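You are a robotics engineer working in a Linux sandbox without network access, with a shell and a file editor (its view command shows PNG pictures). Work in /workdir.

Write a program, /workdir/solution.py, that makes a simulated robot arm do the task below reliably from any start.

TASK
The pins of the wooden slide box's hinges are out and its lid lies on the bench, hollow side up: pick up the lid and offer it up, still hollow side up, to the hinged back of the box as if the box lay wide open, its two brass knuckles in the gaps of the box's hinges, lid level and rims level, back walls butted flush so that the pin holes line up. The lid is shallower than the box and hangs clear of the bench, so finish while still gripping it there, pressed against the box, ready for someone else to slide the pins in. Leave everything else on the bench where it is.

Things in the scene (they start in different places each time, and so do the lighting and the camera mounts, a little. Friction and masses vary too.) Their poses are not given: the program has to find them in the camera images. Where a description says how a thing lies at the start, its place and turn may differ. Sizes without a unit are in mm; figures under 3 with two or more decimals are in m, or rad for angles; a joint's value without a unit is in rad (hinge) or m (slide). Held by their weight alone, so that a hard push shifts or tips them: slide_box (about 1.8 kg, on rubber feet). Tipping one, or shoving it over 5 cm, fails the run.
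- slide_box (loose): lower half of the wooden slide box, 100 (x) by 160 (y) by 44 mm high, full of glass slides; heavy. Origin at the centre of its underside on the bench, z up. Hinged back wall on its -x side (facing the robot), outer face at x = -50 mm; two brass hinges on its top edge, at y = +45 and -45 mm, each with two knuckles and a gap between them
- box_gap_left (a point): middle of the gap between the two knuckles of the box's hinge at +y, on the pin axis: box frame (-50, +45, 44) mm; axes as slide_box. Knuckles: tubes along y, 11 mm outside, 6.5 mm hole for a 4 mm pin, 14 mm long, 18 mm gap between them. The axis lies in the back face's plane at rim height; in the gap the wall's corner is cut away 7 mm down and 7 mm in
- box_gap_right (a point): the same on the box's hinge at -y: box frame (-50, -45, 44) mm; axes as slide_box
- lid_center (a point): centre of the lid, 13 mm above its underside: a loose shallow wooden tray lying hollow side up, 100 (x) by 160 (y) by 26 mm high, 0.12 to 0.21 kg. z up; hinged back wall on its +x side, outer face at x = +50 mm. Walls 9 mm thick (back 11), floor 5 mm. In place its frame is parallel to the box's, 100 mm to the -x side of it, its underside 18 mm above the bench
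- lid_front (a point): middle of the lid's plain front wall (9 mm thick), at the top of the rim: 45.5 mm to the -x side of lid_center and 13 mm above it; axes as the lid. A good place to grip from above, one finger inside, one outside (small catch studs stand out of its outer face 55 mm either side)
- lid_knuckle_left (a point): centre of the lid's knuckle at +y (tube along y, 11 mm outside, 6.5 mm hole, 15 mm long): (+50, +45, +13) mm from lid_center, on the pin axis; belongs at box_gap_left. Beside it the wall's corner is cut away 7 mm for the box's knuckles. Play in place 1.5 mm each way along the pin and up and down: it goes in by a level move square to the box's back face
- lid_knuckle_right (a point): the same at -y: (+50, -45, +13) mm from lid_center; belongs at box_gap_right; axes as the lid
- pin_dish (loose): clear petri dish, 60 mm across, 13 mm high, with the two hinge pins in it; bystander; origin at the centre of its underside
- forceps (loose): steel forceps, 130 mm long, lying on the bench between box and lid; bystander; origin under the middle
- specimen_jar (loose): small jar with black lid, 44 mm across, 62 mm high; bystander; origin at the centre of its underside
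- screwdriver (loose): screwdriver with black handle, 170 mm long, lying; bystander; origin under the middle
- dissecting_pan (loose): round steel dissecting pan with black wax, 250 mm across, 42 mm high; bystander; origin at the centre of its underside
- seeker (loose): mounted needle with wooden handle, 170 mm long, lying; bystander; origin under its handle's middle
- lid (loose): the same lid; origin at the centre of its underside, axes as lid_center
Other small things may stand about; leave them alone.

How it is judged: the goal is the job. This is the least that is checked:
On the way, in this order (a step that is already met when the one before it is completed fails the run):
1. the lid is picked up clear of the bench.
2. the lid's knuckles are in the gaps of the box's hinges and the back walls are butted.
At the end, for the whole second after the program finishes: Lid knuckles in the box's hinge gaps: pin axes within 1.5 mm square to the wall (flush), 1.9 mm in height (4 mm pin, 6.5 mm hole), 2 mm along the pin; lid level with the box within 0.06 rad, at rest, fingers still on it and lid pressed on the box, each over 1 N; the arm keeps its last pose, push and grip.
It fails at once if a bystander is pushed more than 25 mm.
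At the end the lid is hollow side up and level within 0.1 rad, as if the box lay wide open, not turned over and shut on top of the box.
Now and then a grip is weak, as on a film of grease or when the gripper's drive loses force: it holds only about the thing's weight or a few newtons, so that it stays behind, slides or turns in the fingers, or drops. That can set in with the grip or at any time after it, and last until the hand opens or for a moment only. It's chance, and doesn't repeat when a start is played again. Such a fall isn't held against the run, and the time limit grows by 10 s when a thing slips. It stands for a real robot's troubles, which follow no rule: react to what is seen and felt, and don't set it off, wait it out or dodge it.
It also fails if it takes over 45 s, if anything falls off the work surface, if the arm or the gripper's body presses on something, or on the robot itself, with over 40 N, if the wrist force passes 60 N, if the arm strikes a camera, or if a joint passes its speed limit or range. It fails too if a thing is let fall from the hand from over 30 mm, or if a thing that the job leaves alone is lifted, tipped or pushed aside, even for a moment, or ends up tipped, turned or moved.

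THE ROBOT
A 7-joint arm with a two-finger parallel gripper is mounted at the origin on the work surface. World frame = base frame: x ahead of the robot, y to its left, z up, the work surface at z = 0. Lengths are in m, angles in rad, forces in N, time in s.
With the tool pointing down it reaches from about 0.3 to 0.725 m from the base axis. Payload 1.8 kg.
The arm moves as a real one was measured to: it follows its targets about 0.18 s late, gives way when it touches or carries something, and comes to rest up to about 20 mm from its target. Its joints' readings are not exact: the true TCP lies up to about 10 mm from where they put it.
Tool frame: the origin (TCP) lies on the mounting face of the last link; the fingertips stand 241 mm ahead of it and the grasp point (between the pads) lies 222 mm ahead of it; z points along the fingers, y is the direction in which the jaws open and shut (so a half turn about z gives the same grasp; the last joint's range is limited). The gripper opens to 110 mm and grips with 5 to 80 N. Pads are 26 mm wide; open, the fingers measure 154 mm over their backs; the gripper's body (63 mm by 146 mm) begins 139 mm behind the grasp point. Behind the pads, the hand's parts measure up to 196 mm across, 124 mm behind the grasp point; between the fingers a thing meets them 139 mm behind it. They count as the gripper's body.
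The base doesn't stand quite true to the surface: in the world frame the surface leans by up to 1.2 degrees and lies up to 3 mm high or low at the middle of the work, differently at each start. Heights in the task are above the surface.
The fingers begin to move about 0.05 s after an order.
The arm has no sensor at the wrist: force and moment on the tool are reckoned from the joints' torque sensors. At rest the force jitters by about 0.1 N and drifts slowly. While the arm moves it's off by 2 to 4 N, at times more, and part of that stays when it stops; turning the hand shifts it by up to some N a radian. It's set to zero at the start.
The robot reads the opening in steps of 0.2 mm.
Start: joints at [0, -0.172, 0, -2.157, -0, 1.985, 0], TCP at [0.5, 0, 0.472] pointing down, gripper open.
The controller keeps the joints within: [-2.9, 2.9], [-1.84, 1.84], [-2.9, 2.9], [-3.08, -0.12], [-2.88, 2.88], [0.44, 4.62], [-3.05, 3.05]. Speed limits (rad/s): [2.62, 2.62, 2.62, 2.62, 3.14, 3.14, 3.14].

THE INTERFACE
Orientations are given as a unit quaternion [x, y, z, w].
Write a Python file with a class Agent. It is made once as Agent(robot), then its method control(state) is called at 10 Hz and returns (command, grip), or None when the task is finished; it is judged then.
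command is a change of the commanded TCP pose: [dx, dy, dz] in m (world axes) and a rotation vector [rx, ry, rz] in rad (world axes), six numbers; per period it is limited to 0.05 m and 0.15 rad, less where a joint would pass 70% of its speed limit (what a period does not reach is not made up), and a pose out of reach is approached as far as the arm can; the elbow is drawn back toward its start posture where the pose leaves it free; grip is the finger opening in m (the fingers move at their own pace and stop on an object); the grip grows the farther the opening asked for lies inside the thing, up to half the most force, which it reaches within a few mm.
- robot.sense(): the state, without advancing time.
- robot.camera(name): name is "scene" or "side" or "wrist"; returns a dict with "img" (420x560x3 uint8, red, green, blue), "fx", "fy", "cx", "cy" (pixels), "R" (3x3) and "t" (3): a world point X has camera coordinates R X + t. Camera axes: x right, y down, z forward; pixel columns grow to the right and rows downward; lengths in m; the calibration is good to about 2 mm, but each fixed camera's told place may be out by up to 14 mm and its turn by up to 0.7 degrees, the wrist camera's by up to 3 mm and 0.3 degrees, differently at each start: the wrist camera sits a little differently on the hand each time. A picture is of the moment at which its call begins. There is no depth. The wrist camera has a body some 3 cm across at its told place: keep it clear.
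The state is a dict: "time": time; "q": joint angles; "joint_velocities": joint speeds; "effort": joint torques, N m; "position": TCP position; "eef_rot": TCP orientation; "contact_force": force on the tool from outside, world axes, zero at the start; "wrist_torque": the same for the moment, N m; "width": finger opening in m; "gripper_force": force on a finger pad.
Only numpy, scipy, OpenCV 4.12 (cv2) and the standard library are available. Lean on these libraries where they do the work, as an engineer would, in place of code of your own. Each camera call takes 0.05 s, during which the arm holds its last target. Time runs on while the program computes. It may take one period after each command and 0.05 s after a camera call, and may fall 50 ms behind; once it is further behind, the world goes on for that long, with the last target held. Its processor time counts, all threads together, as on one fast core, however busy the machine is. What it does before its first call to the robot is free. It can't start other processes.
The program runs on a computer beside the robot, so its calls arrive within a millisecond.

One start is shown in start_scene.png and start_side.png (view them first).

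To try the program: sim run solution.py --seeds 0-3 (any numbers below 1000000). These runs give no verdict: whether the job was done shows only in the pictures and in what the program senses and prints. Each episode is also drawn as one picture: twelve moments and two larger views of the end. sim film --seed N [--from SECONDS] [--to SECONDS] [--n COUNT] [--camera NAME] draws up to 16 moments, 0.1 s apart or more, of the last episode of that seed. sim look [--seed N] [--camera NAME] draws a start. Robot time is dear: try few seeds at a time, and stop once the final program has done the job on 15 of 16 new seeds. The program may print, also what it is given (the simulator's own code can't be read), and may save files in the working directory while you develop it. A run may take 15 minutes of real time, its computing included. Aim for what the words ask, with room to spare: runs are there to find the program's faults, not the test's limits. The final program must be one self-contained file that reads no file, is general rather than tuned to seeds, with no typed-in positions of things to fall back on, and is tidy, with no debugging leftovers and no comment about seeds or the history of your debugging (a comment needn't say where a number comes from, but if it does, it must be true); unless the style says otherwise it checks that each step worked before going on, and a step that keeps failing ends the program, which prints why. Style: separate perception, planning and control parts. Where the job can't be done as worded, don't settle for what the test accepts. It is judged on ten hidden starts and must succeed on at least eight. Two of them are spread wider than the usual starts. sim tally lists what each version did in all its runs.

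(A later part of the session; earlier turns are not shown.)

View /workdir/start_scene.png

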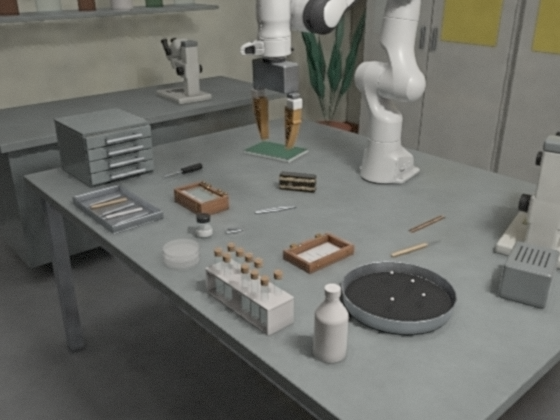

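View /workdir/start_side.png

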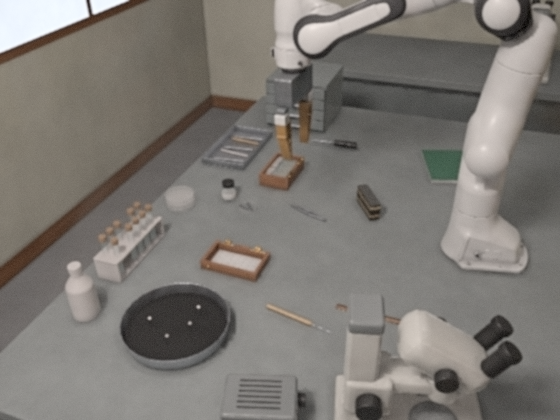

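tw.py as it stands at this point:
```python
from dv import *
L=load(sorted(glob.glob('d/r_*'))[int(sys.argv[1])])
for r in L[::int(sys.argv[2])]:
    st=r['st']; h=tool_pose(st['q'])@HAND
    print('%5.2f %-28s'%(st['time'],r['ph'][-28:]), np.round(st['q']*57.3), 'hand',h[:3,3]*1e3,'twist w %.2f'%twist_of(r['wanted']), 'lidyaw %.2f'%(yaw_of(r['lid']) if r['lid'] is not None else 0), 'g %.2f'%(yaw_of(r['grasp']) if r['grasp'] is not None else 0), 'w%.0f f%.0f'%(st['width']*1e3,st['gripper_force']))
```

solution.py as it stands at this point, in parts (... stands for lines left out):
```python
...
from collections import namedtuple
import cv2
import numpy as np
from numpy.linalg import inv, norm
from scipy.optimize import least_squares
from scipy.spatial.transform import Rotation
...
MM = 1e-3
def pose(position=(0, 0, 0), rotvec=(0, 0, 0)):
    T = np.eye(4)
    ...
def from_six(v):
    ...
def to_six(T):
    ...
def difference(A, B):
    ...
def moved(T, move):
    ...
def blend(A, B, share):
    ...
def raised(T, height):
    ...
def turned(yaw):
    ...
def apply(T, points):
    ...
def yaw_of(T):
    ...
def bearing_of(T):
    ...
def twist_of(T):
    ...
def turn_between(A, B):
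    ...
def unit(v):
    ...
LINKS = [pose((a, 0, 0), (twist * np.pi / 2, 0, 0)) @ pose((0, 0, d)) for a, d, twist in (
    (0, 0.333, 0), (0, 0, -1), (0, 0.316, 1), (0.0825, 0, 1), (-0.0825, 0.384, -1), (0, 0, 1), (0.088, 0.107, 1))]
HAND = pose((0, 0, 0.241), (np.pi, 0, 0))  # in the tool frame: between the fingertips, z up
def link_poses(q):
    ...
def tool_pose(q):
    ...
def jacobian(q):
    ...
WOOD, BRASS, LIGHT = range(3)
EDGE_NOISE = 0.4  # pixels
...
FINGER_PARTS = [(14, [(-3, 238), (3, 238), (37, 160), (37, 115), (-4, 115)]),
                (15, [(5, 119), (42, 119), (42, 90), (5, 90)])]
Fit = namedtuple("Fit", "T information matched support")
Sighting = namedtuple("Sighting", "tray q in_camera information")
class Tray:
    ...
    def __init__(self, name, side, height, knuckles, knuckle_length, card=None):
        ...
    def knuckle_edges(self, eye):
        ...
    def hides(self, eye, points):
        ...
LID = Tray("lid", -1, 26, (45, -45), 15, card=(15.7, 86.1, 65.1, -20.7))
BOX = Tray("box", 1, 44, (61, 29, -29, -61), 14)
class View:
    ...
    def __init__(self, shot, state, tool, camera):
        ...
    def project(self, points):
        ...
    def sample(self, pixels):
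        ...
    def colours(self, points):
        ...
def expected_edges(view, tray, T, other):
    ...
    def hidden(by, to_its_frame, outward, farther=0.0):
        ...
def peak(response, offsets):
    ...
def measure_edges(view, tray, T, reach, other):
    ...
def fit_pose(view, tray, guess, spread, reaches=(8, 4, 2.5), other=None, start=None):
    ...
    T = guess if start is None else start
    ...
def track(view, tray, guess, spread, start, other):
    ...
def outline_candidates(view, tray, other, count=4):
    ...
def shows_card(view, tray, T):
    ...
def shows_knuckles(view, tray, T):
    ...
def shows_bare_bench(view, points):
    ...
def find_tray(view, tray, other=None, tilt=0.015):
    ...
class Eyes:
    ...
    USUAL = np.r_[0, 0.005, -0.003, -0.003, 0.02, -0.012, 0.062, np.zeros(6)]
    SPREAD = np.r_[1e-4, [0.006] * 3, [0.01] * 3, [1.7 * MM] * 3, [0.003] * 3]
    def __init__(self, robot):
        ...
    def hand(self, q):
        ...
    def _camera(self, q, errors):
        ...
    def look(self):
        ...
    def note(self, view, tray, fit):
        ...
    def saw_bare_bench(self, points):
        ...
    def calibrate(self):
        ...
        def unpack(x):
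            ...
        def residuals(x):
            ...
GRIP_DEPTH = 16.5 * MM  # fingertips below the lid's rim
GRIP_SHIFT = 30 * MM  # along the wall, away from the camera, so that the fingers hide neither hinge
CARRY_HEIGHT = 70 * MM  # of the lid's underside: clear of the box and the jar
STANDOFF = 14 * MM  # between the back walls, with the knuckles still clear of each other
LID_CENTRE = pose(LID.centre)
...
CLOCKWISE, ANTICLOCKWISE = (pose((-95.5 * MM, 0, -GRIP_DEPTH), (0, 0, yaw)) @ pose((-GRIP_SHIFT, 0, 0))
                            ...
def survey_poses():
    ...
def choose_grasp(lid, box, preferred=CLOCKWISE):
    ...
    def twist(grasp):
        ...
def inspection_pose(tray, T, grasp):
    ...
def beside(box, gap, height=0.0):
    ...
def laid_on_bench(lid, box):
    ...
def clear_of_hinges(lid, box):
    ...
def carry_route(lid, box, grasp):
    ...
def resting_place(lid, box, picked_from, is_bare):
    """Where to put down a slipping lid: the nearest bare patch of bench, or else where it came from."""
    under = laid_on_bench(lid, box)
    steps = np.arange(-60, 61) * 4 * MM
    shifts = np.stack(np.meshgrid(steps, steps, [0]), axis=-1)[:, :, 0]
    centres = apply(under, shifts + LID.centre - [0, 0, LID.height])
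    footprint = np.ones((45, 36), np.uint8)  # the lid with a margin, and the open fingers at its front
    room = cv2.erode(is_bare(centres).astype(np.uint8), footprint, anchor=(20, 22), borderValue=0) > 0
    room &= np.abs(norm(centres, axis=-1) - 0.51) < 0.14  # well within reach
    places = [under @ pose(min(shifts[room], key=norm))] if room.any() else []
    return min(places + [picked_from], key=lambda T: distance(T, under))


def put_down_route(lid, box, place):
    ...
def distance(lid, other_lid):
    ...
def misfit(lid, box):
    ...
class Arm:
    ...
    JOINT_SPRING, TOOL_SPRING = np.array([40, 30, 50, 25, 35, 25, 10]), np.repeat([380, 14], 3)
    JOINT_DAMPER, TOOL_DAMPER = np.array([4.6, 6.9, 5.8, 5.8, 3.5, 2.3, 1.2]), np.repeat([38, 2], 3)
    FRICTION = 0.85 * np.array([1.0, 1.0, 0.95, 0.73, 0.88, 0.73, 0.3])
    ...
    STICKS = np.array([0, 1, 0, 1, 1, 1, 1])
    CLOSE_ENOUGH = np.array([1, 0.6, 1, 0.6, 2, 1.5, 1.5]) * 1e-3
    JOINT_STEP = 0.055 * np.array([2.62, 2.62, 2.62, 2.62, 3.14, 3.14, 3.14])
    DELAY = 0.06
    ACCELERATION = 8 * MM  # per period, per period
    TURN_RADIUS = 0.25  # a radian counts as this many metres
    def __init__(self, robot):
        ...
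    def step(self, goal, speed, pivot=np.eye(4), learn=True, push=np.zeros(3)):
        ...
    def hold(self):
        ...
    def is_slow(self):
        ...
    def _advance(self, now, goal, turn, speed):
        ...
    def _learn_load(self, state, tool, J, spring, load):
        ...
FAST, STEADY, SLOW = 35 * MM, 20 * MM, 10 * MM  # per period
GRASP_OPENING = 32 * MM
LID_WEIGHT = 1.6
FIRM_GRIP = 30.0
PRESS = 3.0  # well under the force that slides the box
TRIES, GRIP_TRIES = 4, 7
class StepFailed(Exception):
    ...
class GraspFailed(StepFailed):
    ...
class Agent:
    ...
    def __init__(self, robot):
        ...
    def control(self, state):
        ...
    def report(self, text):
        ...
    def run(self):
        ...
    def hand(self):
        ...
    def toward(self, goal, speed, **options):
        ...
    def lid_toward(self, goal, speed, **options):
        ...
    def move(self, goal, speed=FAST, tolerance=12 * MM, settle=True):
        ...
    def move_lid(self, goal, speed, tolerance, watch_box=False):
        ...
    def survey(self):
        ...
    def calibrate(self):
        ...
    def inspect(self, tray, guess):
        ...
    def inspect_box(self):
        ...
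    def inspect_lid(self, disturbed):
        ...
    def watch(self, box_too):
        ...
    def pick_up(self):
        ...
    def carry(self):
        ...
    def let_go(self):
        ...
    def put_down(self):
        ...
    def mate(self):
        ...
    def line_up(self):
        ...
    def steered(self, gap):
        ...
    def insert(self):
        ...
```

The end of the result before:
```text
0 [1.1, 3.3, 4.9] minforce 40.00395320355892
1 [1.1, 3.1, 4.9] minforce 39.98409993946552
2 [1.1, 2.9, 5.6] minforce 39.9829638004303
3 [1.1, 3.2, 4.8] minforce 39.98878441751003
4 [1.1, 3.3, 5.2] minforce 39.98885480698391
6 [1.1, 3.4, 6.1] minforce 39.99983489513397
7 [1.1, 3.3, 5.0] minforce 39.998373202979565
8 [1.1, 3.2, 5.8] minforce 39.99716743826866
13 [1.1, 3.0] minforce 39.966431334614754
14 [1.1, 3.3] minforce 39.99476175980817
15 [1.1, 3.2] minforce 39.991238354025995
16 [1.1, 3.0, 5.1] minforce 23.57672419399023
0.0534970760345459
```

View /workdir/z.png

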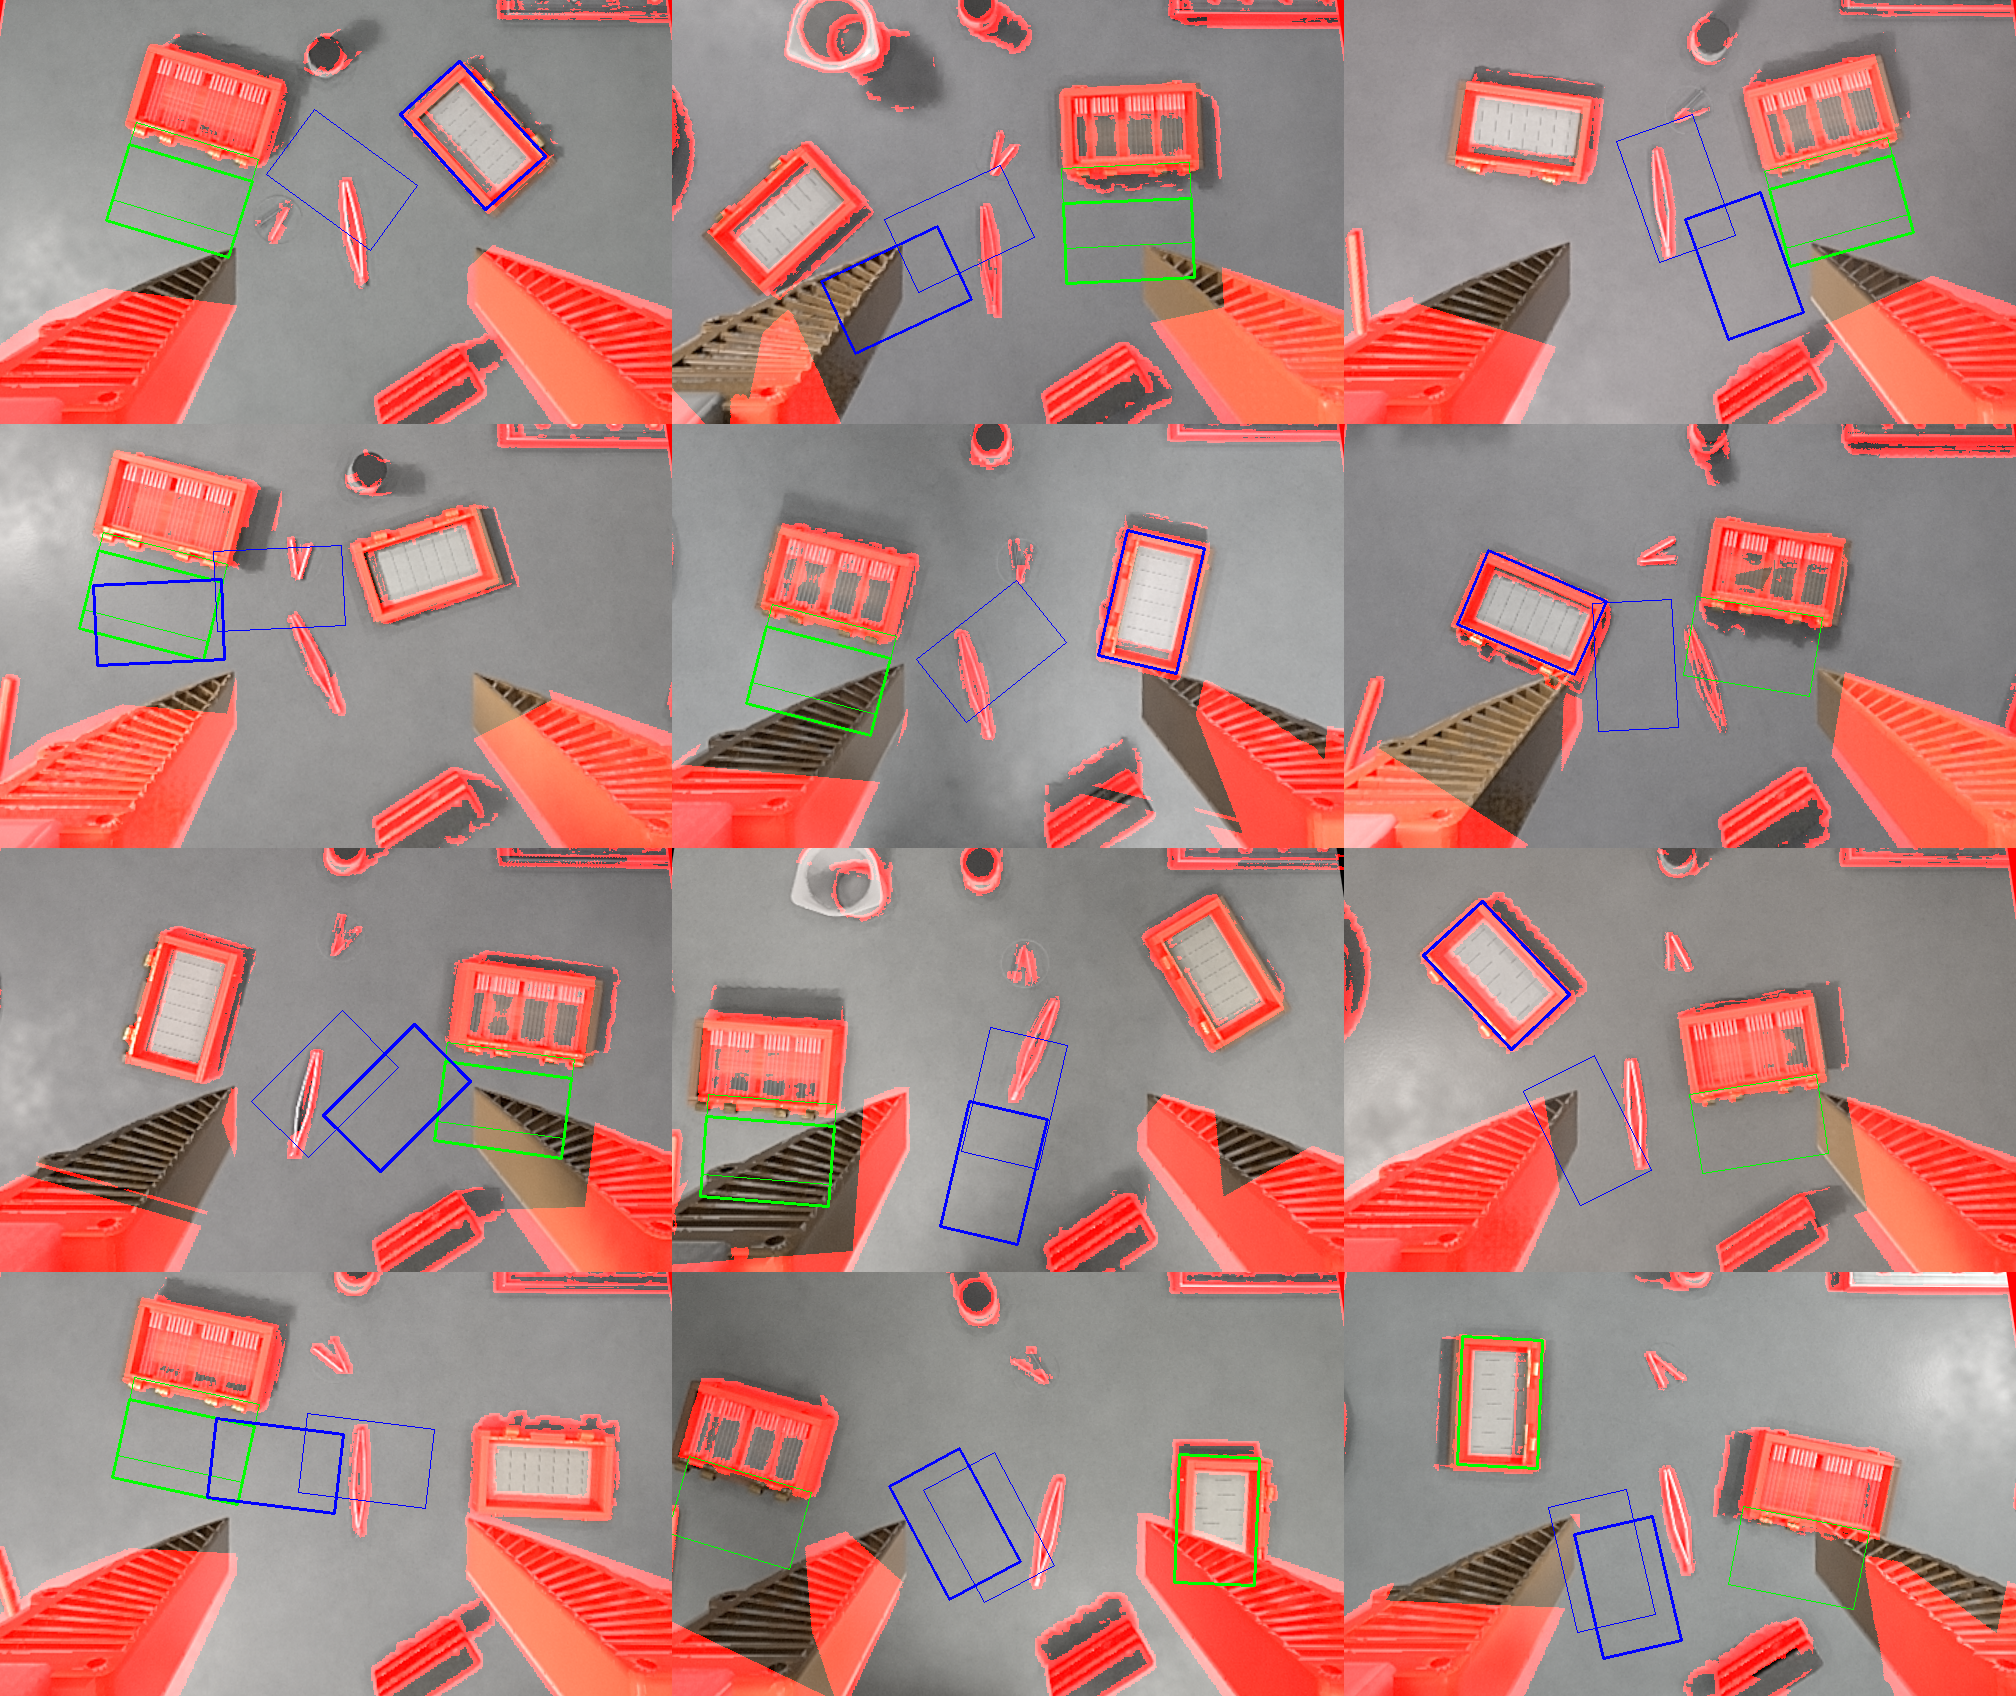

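```bash
cd /workdir && python3 - <<'E'
s=open('solution.py').read()
def rep(a,b):
    global s
    assert s.count(a)==1,(s.count(a),a)
    s=s.replace(a,b)
rep('''    """Where to put down a slipping lid: the nearest bare patch of bench, or else where it came from."""
''','''    """Where to put down a slipping lid: the nearest bare patch of bench, or where it came from.

    If those are both far off, right behind the box is safer, as only flat things can lie there.
    """
''')
rep('''    places = [under @ pose(min(shifts[room], key=norm))] if room.any() else []
    return min(places + [picked_from], key=lambda T: distance(T, under))
''','''    patches = [under @ pose(shifts[room][norm(shifts[room], axis=1).argmin()])] if room.any() else []
    bare = min(patches + [picked_from], key=lambda T: distance(T, under))
    behind = beside(box, STANDOFF, LID.height - BOX.height)
    return bare if distance(bare, under) < distance(behind, under) + 0.15 else behind
''')
open('solution.py','w').write(s)
E
rm d/p2_* d/probe_*; cat play.py
cat > mk.sh <<'E'
(cat solution.py devtail.py; sed "s/COND/$2/; s/WIDTH/$3/" inj.py) > $1
E
(cat solution.py devtail.py play.py) > dev2.py; sim run dev2.py --seeds 11-12
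```

```text
_A2=Agent
class Agent(_A2):
    def mate(s):
        yield from _A2.mate(s)
        for ax,sg in ((2,1),(2,-1),(1,1),(1,-1)):
            d=np.zeros(3); d[ax]=sg*.0045; seen=[]
            for i in range(17):
                yield s.lid_toward(beside(s.box,.001)@pose(d*min(1,(i+1)/7)),SLOW,learn=False); s.watch(True); seen.append(misfit(s.lid,s.box)[0]*1e3)
            print('xyz'[ax],sg,np.array(seen)[::2,:,ax].mean(1),np.mean(seen[-3:],0).tolist().__repr__()[:0],np.mean(seen[-3:],0).ravel(),s.robot.sense()['contact_force']@s.box[:3,:3])
seed 11: ran (29.21 s, 0.41 s of it while the program computed)
  peaks (forces smoothed over 0.04 s; joint_speed as a share of its limit): {'wrist_N': 3.93, 'joint_speed': 0.42}
  printed:
      9.2 s: the lid is up
     17.7 s: done: knuckles off by 0.1 mm square to the wall, 0.1 mm along the pin and 0.7 mm in height; tilt 0.006 rad; pressing with 3.3 N
    z 1 [ 0.3 -0.3  0.9  1.5  1.6  2.   1.8  1.7  1.7]  [-1.7  0.2  1.6 -1.7  0.2  1.9] [ 3.6  1.1 -2.3]
    z -1 [ 1.8 -0.4 -2.1 -2.5 -2.3 -2.3 -2.1 -2.  -2.2]  [-0.9  1.1 -2.1 -0.8  1.1 -2.2] [1.8 2.4 0.6]
    y 1 [1.1 1.4 1.4 1.4 1.4 1.4 1.4 1.3 1.3]  [-0.7  1.3 -1.4 -1.   1.3 -0.9] [ 2.4 -1.4 -2.9]
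    y -1 [ 1.4  1.  -1.4 -1.6 -1.5 -1.5 -1.5 -1.5 -1.5]  [-1.1 -1.5 -0.3 -0.8 -1.5 -0.5] [ 2.1  1.2 -1.7]
    file d/r_1799220817901224677.pk cal [-0.   0.  -3.3 -0.5 22.5 -9.7 63.  -0.6  0.3 -0.8  0.2 -0.8  0. ]
seed 12: ran (29.92 s, 0.17 s of it while the program computed)
  peaks (forces smoothed over 0.04 s; joint_speed as a share of its limit): {'wrist_N': 4.12, 'joint_speed': 0.57}
  printed:
      8.7 s: the lid is up
     18.4 s: done: knuckles off by 0.3 mm square to the wall, 0.1 mm along the pin and 0.3 mm in height; tilt 0.002 rad; pressing with 4.8 N
    z 1 [-0.1 -0.   1.5  2.   2.3  2.2  2.2  2.6  2.6]  [-2.4  0.3  2.6 -2.1  0.3  2.6] [-0.1  0.5 -2.7]
    z -1 [ 2.6  0.1 -1.6 -1.4 -1.6 -1.4 -1.4 -1.3 -1.2]  [-0.4  0.1 -1.3 -0.4  0.1 -1.3] [-2.3 -1.6  0.1]
    y 1 [0.1 0.5 1.5 1.6 1.4 1.4 1.4 1.4 1.4]  [-0.3  1.4  0.  -0.6  1.4  0.1] [ 0.3 -0.6 -0.5]
    y -1 [ 1.4  0.3 -1.1 -1.4 -1.4 -1.4 -1.4 -1.4 -1.4]  [-1.2 -1.4 -0.2 -0.5 -1.4 -0.1] [-0.8  2.2 -1.2]
    file d/r_1799220817902232698.pk cal [ -0.    5.3  -3.   -3.8  20.2 -13.5  61.1  -0.2  -0.1  -0.    0.   -0.1  -0.1]
seed 11 drawn, picture: /workdir/pics/film_25_11.png
seed 12 drawn, picture: /workdir/pics/film_25_12.png
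2 run
```

```bash
cd /workdir && sh mk.sh inj1.py 'abs(r[1])<.2 and r[2]>.04' 0.0105 && sh mk.sh inj2.py 'abs(r[0])<.001 and abs(r[1])<.01 and r[2]<.005' 0.0105 && sh mk.sh inj3.py 'abs(r[0])<.02 and abs(r[1])<.01 and r[2]<.01' 0.0088
sim run inj1.py --seeds 13; sim run inj2.py --seeds 14; sim run inj3.py --seeds 12; sim tally | tail -5
```

```text
seed 13: ran (25.89 s, 0.19 s of it while the program computed)
  peaks (forces smoothed over 0.04 s; joint_speed as a share of its limit): {'wrist_N': 8.8, 'joint_speed': 0.43}
  printed:
      9.3 s: the lid is up
    inject 11.2917 [ -97.3  193.4   55.1   -3.4    1.6 1888.8]
     11.4 s: the grip has gone weak; gripping afresh
     23.2 s: the lid is up
     24.6 s: giving up: the box is not where it was seen
    file d/r_1799220942288881399.pk cal [  0.    4.   -2.3  -2.3  23.4 -12.2  62.5  -0.3   0.   -0.1  -0.1  -0.4   0. ]
seed 13 drawn, picture: /workdir/pics/film_26_13.png
1 run
seed 14: ran (32.53 s, 0.23 s of it while the program computed)
  peaks (forces smoothed over 0.04 s; joint_speed as a share of its limit): {'wrist_N': 3.84, 'joint_speed': 0.42}
  printed:
      8.9 s: the lid is up
    inject 17.2333 [-0.2  0.2  0.3 -1.2 -0.5 -1.4]
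     17.4 s: the grip has gone weak; gripping afresh
     24.4 s: the lid is up
     31.2 s: done: knuckles off by 0.3 mm square to the wall, 0.2 mm along the pin and 0.4 mm in height; tilt 0.003 rad; pressing with 3.6 N
    file d/r_1799221005766173816.pk cal [  0.    4.8  -2.9  -2.2  21.5 -10.8  60.4   0.1  -0.2  -0.1   0.2  -0.   -0.2]
seed 14 drawn, picture: /workdir/pics/film_27_14.png
1 run
seed 12: ran (27.11 s, 0.31 s of it while the program computed)
  peaks (forces smoothed over 0.04 s; joint_speed as a share of its limit): {'wrist_N': 3.91, 'joint_speed': 0.57}
  printed:
      8.8 s: the lid is up
    inject 13.45 [-14.    2.6   7.1   8.3  -2.   -4.5]
     13.6 s: the grip has gone weak; gripping afresh
     19.4 s: the lid is up
     25.8 s: done: knuckles off by 0.1 mm square to the wall, 0.0 mm along the pin and 0.4 mm in height; tilt 0.003 rad; pressing with 4.2 N
    file d/r_1799221088173955499.pk cal [  0.    5.1  -2.9  -3.4  20.3 -12.8  61.3  -0.   -0.   -0.   -0.   -0.1  -0.1]
seed 12 drawn, picture: /workdir/pics/film_28_12.png
1 run
version 12, dev2.py: 2 runs, on seeds 11-12; peak wrist force 4 N, highest fall 0 mm, largest shift of a thing to be left alone 4 mm
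version 13, inj1.py: 1 runs, on seeds 13; peak wrist force 9 N, highest fall 0 mm, largest shift of a thing to be left alone 44 mm
version 14, inj2.py: 1 runs, on seeds 14; peak wrist force 4 N, highest fall 1 mm, largest shift of a thing to be left alone 0 mm
version 15, inj3.py: 1 runs, on seeds 12; peak wrist force 4 N, highest fall 3 mm, largest shift of a thing to be left alone 21 mm
The program as it stands hasn't run.
```

View /workdir/pics/film_26_13.png

```bash
cd /workdir && python3 tw.py -3 2 | sed -n '38,200p' | cut -c1-170; python3 dv.py -3 21 25 | cut -c1-200
```

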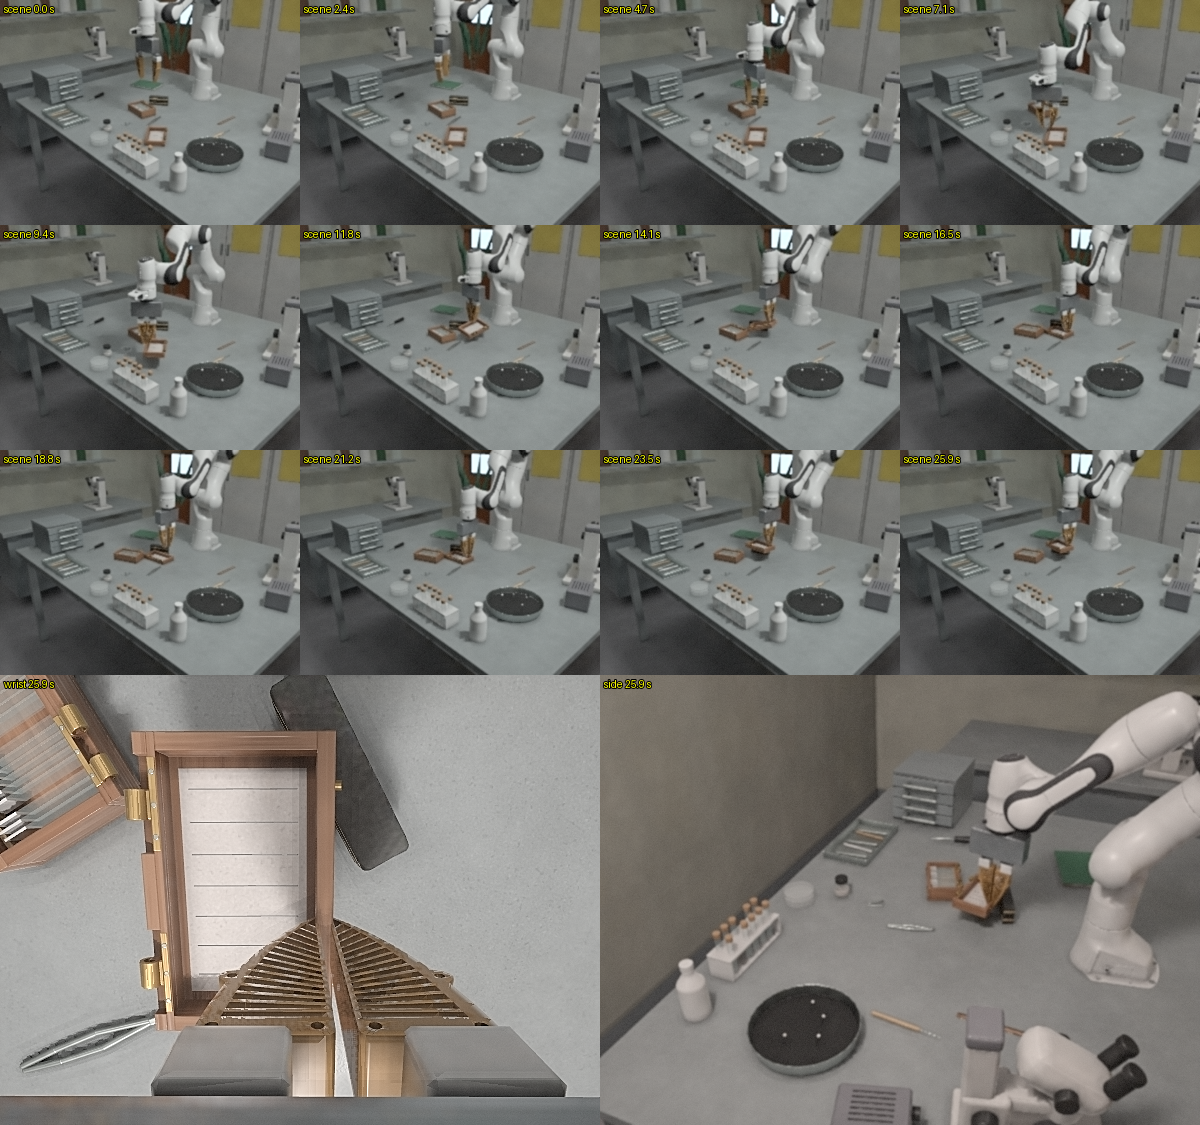

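```text
 8.29 carry/move_lid               [  11.   31.    4. -103.   -4.  134.  -29.] hand [645.7 159.1  14.7] twist w 0.55 lidyaw 2.28 g -1.57 w7 f40
 8.64 carry/move_lid               [  11.   30.    4. -103.   -3.  134.  -29.] hand [645.8 160.9  22.7] twist w 0.55 lidyaw 2.28 g -1.57 w7 f40
 8.94 carry/move_lid               [  11.   29.    4. -102.   -3.  132.  -29.] hand [644.  159.9  37.5] twist w 0.55 lidyaw 2.28 g -1.57 w7 f40
 9.24 carry/move_lid               [  11.   26.    4. -100.   -2.  127.  -30.] hand [647.6 159.8  76.5] twist w 0.54 lidyaw 2.28 g -1.57 w7 f40
 9.59 carry/move_lid               [  11.   25.    3. -101.   -2.  126.  -30.] hand [643.3 157.5  84.5] twist w 0.50 lidyaw 2.27 g -1.57 w7 f40
 9.89 carry/move_lid               [  11.   20.    2. -109.   -1.  130.  -28.] hand [610.6 142.9  79. ] twist w 0.44 lidyaw 2.23 g -1.57 w7 f40
10.19 carry/move_lid               [  11.   10.    1. -123.   -1.  133.  -26.] hand [550.7 117.7  81.5] twist w 0.39 lidyaw 2.16 g -1.57 w7 f40
10.49 carry/move_lid               [  11.   -2.    0. -138.   -1.  136.  -22.] hand [477.7  89.6  82.4] twist w 0.35 lidyaw 2.08 g -1.57 w7 f40
10.79 carry/move_lid               [  10.  -14.   -1. -152.   -1.  137.  -20.] hand [403.1  61.8  83.1] twist w 0.22 lidyaw 1.99 g -1.57 w7 f40
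11.14 carry/move_lid               [   7.  -26.   -1. -162.   -1.  137.  -14.] hand [352.4  40.   84.6] twist w -0.02 lidyaw 1.87 g -1.57 w7 f40
11.44 let_go/put_down              [   4.  -29.    0. -165.   -0.  137.   -2.] hand [336.4  23.4  83.8] twist w -0.08 lidyaw 1.60 g -1.57 w9 f2
11.64 let_go/put_down              [   2.  -32.    1. -167.    0.  136.    4.] hand [325.   16.   83.9] twist w 0.02 lidyaw 1.47 g -1.57 w11 f5
11.84 let_go/put_down              [   3.  -34.    1. -168.    0.  136.    0.] hand [320.   18.6  85.7] twist w 0.03 lidyaw 1.54 g -1.57 w11 f4
12.04 let_go/put_down              [   3.  -34.    1. -169.    0.  136.   -1.] hand [318.4  22.5  86.2] twist w -0.01 lidyaw 1.58 g -1.57 w11 f4
12.24 let_go/put_down              [   3.  -34.    1. -169.    0.  136.   -1.] hand [317.2  23.4  84.7] twist w -0.15 lidyaw 1.58 g -1.57 w11 f4
12.44 let_go/put_down              [   3.  -34.    2. -169.    1.  136.    5.] hand [316.7  22.6  84. ] twist w -0.29 lidyaw 1.47 g -1.57 w11 f4
12.64 let_go/put_down              [   1.  -34.    3. -169.    2.  136.   12.] hand [316.3  17.5  83.3] twist w -0.43 lidyaw 1.32 g -1.57 w11 f5
12.84 let_go/put_down              [  -1.  -34.    5. -169.    3.  136.   19.] hand [316.2  11.5  82.8] twist w -0.57 lidyaw 1.16 g -1.57 w11 f4
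13.04 let_go/put_down              [  -4.  -34.    7. -169.    4.  136.   27.] hand [316.    5.3  82.4] twist w -0.72 lidyaw 1.00 g -1.57 w11 f5
13.24 let_go/put_down              [  -6.  -34.    8. -169.    5.  135.   34.] hand [313.4   0.4  81.5] twist w -0.86 lidyaw 0.85 g -1.57 w11 f5
13.44 let_go/put_down              [  -8.  -34.   10. -169.    7.  135.   41.] hand [311.3  -0.4  80.6] twist w -1.00 lidyaw 0.70 g -1.57 w11 f27
13.64 let_go/put_down              [  -9.  -34.   11. -169.    8.  135.   48.] hand [310.8   2.1  79.8] twist w -1.14 lidyaw 0.56 g -1.57 w11 f34
13.84 let_go/put_down              [ -11.  -34.   13. -168.   10.  135.   55.] hand [314.   -0.1  81.4] twist w -1.29 lidyaw 0.41 g -1.57 w11 f32
14.04 let_go/put_down              [ -13.  -34.   14. -168.   10.  135.   63.] hand [315.9  -8.9  82.4] twist w -1.43 lidyaw 0.24 g -1.57 w11 f26
14.24 let_go/put_down              [ -16.  -34.   16. -168.   11.  135.   70.] hand [317.3 -16.4  83. ] twist w -1.53 lidyaw 0.07 g -1.57 w11 f23
14.44 let_go/put_down              [ -18.  -34.   17. -167.   12.  135.   77.] hand [319.4 -21.2  84.1] twist w -1.54 lidyaw -0.06 g -1.57 w11 f22
14.64 let_go/put_down              [ -19.  -34.   17. -167.   12.  135.   79.] hand [320.1 -24.3  84.6] twist w -1.54 lidyaw -0.11 g -1.57 w11 f22
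14.84 let_go/put_down              [ -19.  -34.   18. -167.   12.  135.   80.] hand [320.  -24.6  84.4] twist w -1.54 lidyaw -0.12 g -1.57 w11 f22
15.04 let_go/put_down              [ -19.  -34.   18. -167.   12.  135.   80.] hand [319.9 -24.6  84.3] twist w -1.54 lidyaw -0.12 g -1.57 w11 f22
15.24 let_go/put_down              [ -19.  -33.   18. -168.   12.  135.   80.] hand [318.6 -24.3  80.3] twist w -1.54 lidyaw -0.12 g -1.57 w11 f24
15.44 let_go/put_down              [ -19.  -32.   18. -168.   12.  137.   80.] hand [318.  -24.2  70.3] twist w -1.54 lidyaw -0.12 g -1.57 w11 f24
15.64 let_go/put_down              [ -19.  -30.   18. -169.   13.  140.   80.] hand [318.4 -23.9  58.6] twist w -1.54 lidyaw -0.12 g -1.57 w11 f24
15.84 let_go/put_down              [ -19.  -28.   19. -170.   13.  143.   81.] hand [317.7 -23.3  45.7] twist w -1.54 lidyaw -0.12 g -1.57 w11 f18
16.04 let_go/put_down              [ -19.  -25.   20. -170.   13.  146.   81.] hand [316.4 -24.   31.8] twist w -1.54 lidyaw -0.12 g -1.57 w11 f17
16.24 let_go/put_down              [ -20.  -22.   20. -171.   13.  149.   81.] hand [317.7 -24.3  21.2] twist w -1.54 lidyaw -0.13 g -1.57 w11 f16
16.44 let_go/put_down              [ -20.  -21.   20. -171.   13.  151.   81.] hand [317.9 -23.8  15.5] twist w -1.54 lidyaw -0.13 g -1.57 w11 f16
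16.64 let_go                       [ -20.  -21.   20. -171.   13.  151.   81.] hand [318.2 -23.6  15.3] twist w -1.54 lidyaw -0.13 g -1.57 w11 f15
16.84 let_go                       [ -21.  -21.   20. -171.   12.  151.   81.] hand [320.5 -27.6  15.9] twist w -1.54 lidyaw -0.13 g -1.57 w31 f0
17.04 let_go/move                  [ -21.  -21.   20. -171.   12.  151.   81.] hand [320.5 -30.4  15.6] twist w -1.54 lidyaw -0.13 g -1.57 w32 f0
17.24 let_go/move                  [ -21.  -22.   20. -170.   12.  149.   81.] hand [318.6 -30.4  22. ] twist w -1.54 lidyaw -0.13 g -1.57 w32 f0
17.44 let_go/move                  [ -21.  -28.   19. -168.   12.  140.   81.] hand [320.  -31.1  53.8] twist w -1.54 lidyaw -0.13 g -1.57 w32 f0
17.64 inspect_lid/move             [ -21.  -34.   19. -166.   12.  134.   81.] hand [323.6 -31.5  87.4] twist w -1.58 lidyaw -0.13 g -1.57 w32 f0
17.84 inspect_lid/move             [ -20.  -35.   19. -166.   12.  133.   81.] hand [328.3 -27.4  98.4] twist w -1.62 lidyaw -0.13 g -1.57 w32 f0
18.04 inspect_lid/move             [ -19.  -32.   20. -162.   12.  132.   84.] hand [350.5  -8.7 111.2] twist w -1.63 lidyaw -0.13 g -1.57 w32 f0
18.24 pick_up/move                 [ -18.  -30.   20. -158.   11.  131.   86.] hand [365.1  -0.4 118. ] twist w -1.60 lidyaw 0.07 g -1.57 w32 f0
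18.49 pick_up/move                 [ -17.  -29.   19. -158.   10.  131.   86.] hand [364.1   0.3 114.3] twist w -1.46 lidyaw 0.07 g -1.57 w32 f0
18.69 pick_up/move                 [ -15.  -29.   16. -161.    9.  133.   82.] hand [349.   -6.3 100.2] twist w -1.35 lidyaw 0.07 g -1.57 w32 f0
18.89 pick_up/move                 [ -15.  -30.   13. -166.    7.  135.   76.] hand [322.8 -25.   78.1] twist w -1.35 lidyaw 0.07 g -1.57 w32 f0
19.14 pick_up                      [ -14.  -31.   12. -168.    6.  136.   74.] hand [313.1 -27.9  70.3] twist w -1.35 lidyaw 0.07 g -1.57 w32 f0
19.44 pick_up                      [ -14.  -29.   12. -168.    6.  139.   74.] hand [316.3 -26.7  60.9] twist w -1.34 lidyaw 0.07 g -1.57 w32 f0
19.74 pick_up                      [ -14.  -25.   12. -170.    6.  144.   74.] hand [314.7 -26.3  39.8] twist w -1.34 lidyaw 0.07 g -1.57 w32 f0
20.04 pick_up                      [ -14.  -22.   12. -170.    6.  148.   74.] hand [314.1 -25.2  21.7] twist w -1.34 lidyaw 0.07 g -1.57 w32 f0
20.34 pick_up                      [ -14.  -20.   13. -170.    6.  149.   74.] hand [314.  -24.2  17.3] twist w -1.34 lidyaw 0.07 g -1.57 w32 f0
20.64 pick_up                      [ -14.  -20.   13. -170.    6.  149.   74.] hand [315.9 -24.3  18. ] twist w -1.34 lidyaw 0.07 g -1.57 w32 f0
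20.94 pick_up                      [ -14.  -20.   13. -170.    6.  149.   74.] hand [316.6 -24.3  17.7] twist w -1.34 lidyaw 0.07 g -1.57 w32 f0
21.24 pick_up                      [ -14.  -20.   13. -170.    6.  150.   74.] hand [316.4 -24.1  16.6] twist w -1.34 lidyaw 0.07 g -1.57 w23 f0
21.44 pick_up                      [ -14.  -20.   13. -170.    6.  150.   74.] hand [317.  -24.1  16.4] twist w -1.34 lidyaw 0.07 g -1.57 w7 f40
21.74 carry/move_lid               [ -14.  -20.   13. -170.    6.  150.   74.] hand [317.  -24.1  16.4] twist w -1.35 lidyaw 0.07 g -1.57 w7 f40
22.04 carry/move_lid               [ -14.  -22.   13. -171.    6.  149.   74.] hand [312.4 -25.1  19.9] twist w -1.35 lidyaw 0.07 g -1.57 w7 f40
22.34 carry/move_lid               [ -13.  -25.   13. -172.    6.  147.   74.] hand [305.3 -25.5  25.9] twist w -1.35 lidyaw 0.07 g -1.57 w7 f40
22.69 carry/move_lid               [ -13.  -27.   12. -173.    7.  146.   74.] hand [302.1 -24.5  30.5] twist w -1.34 lidyaw 0.07 g -1.57 w7 f40
22.99 carry/move_lid               [ -13.  -32.   11. -171.    7.  140.   74.] hand [304.2 -26.2  57.6] twist w -1.34 lidyaw 0.07 g -1.57 w7 f40
23.34 carry/move_lid               [ -13.  -38.   11. -171.    7.  135.   73.] hand [307.1 -28.   85.8] twist w -1.44 lidyaw 0.07 g -1.57 w7 f40
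23.64 carry/move_lid               [ -13.  -38.   11. -171.    8.  135.   77.] hand [304.3 -25.4  84.2] twist w -1.54 lidyaw -0.01 g -1.57 w7 f40
23.94 carry                        [ -14.  -38.   12. -171.    9.  135.   82.] hand [304.2 -27.3  82.5] twist w -1.54 lidyaw -0.13 g -1.57 w7 f40
24.29 carry                        [ -15.  -38.   13. -171.    9.  135.   83.] hand [304.9 -30.6  82.9] twist w -1.54 lidyaw -0.14 g -1.57 w7 f40
24.59                              [ -15.  -37.   13. -170.    9.  135.   83.] hand [305.7 -30.5  83.3] twist w -1.54 lidyaw -0.14 g -1.57 w7 f40
21.09 pick_up               l68/0.83 e[-0.3 -1.   1.9 -5.4  0.3 -1.6] F[5.6 2.4 0.6]
21.24 pick_up                e[-0.1 -0.9  1.4 -5.1 -0.1 -1.5] F[5.  3.6 0.9]
21.34 pick_up                e[ 0.5 -0.9  1.3 -5.1 -1.6 -1.2] F[6.7 4.6 2. ]
21.44 pick_up                e[ 0.5 -0.9  1.2 -5.1 -1.6 -1.2] F[5.9 4.9 3.7]
21.54 carry/move_lid        l60/0.85 l60/0.85 rel[-17.5  27.4 -17.4   1.4  29.2 219.2] held[-1.5  0.8 -1.3  9.1  2.7  1.3] box[ 0.  0.  0. -0.  0.  0.] F[5.1 5.7 3.8] g40
21.74 carry/move_lid        l60/0.85 rel[-17.5  27.3 -17.4   2.6  29.6 219.6] held[-1.5  0.8 -1.2 10.3  2.9  1.7] box[ 0.  0.  0. -0.  0.  0.] F[5.1 5.7 3.8] g40
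21.89 carry/move_lid        l63/0.89 rel[-17.9  27.1 -16.9  -0.9  33.8 219.8] held[-1.4  0.9 -1.9  8.2  8.1  2. ] box[ 0.  0.  0. -0.  0.  0.] F[7.  6.  0.9] g40
22.04 carry/move_lid        l60/0.83 rel[-21.9  26.  -15.3  -3.2  40.8 219.4] held[-1.4  0.9 -2.4  8.5 11.3  1.9] box[ 0.  0.  0. -0.  0.  0.] F[ 6.   4.6 -1.4] g40
22.19 carry/move_lid        l63/0.88 rel[-26.   25.2 -12.2  -6.5  41.4 220.3] held[-1.4  1.  -2.5  8.6 13.   2.1] box[ 0.  0.  0. -0.  0.  0.] F[ 7.5  4.9 -0.7] g40
22.34 carry/move_lid        l62/0.86 l64/0.89 rel[-29.5  24.9  -7.7  -8.8  32.8 219.8] held[-1.4  0.9 -2.6  9.5 12.9  1.9] box[ 0.  0.  0. -0.  0.  0.] F[ 5.5  5.4 -1.1] g40
22.54 carry/move_lid        l63/0.88 rel[-30.7  25.2  -6.1 -11.6  27.6 219. ] held[-1.4  1.  -2.7  7.3 13.4  1.6] box[ 0.  0.  0. -0.  0.  0.] F[ 5.2  4.7 -0.6] g40
22.69 carry/move_lid        l63/0.88 rel[-32.2  25.3  -3.5  -8.1  28.7 217.8] held[-1.4  0.9 -2.6  9.3 12.6  1.9] box[ 0.  0.  0. -0.  0.  0.] F[ 6.1  5.9 -4.3] g40
22.84 carry/move_lid        l64/0.89 rel[-32.6  24.9   5.7  -4.8  30.  216.5] held[-1.4  0.9 -2.6  9.9 11.8  1.7] box[ 0.  0.  0. -0.  0.  0.] F[ 5.6  6.6 -2.8] g40
22.99 carry/move_lid        l59/0.84 rel[-29.8  24.6  23.9  -1.1  23.3 215.7] held[-1.5  0.9 -2.4 10.6 10.4  2.1] box[ 0.  0.  0. -0.  0.  0.] F[ 4.7  5.2 -1.7] g40
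23.14 carry/move_lid        l58/0.87 l58/0.87 rel[-26.6  24.2  47.1  -2.8   6.6 215.7] held[-1.5  0.9 -2.4 10.1 12.5  2. ] box[ 0.  0.  0. -0.  0.  0.] F[3.9 5.1 0.3] g40
23.34 carry/move_lid        l57/0.85 rel[-26.8  24.   54.4  -5.4   0.2 215.8] held[-1.4  0.9 -2.4  9.8 13.2  1.8] box[ 0.  0.  0. -0.  0.  0.] F[ 5.3  5.  -0.8] g40
23.49 carry/move_lid        l57/0.85 rel[-28.   22.7  54.8  -1.1  -1.1 195.1] held[-1.5  0.9 -2.4 10.  13.2  1.9] box[ 0.  0.  0. -0.  0.  0.] F[3.9 6.1 0.8] g40
23.64 carry/move_lid        l58/0.85 rel[-30.8  18.5  52.3   6.9   3.  138.4] held[-1.5  0.9 -2.4 10.  13.5  1.9] box[ 0.  0.  0. -0.  0.  0.] F[ 4.8  3.5 -2.3] g40
23.79 carry/move_lid        l61/0.87 rel[-32.4  11.8  50.5  10.5   6.1  73.6] held[-1.4  0.9 -2.5 10.4 13.4  1.8] box[ 0.  0.  0. -0.  0.  0.] F[ 4.5  3.9 -1.2] g40
23.94 carry                 b2/0.05 b4/0.09 rel[-32.7   4.7  50.3   9.3   4.6  20.1] held[-1.5  0.8 -2.5 10.8 11.3  1.7] box[ 0.  0.  0. -0.  0.  0.] F[ 3.1  3.6 -2.4] g40
24.14 carry                 b1/0.02 b5/0.11 rel[-32.4   1.9  50.7   3.2   3.8  11.4] held[-1.5  0.8 -2.4 10.8 10.9  1.9] box[ 0.  0.  0. -0.  0.  0.] F[ 4.5  5.4 -4.1] g40
24.29 carry                 b0/0.00 b4/0.09 rel[-32.2   1.2  50.9   1.7   3.1   9.1] held[-1.5  0.8 -2.4 11.2 10.6  1.8] box[ 0.  0.  0. -0.  0.  0.] F[ 4.3  5.5 -3.6] g40
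24.44 carry                 b2/0.04 b5/0.12 rel[-31.9   1.1  51.1   2.3   2.6   7.2] held[-1.5  0.8 -2.4 11.7 10.3  2. ] box[ 0.  0.  0. -0.  0.  0.] F[ 4.5  4.3 -2.5] g40
24.59                        rel[-31.9   1.1  51.1   2.3   2.6   7.2] held[-1.5  0.8 -2.4 11.7 10.3  2. ] box[ 0.  0.  0. -0.  0.  0.] F[ 5.3  5.  -2.4] g40
```

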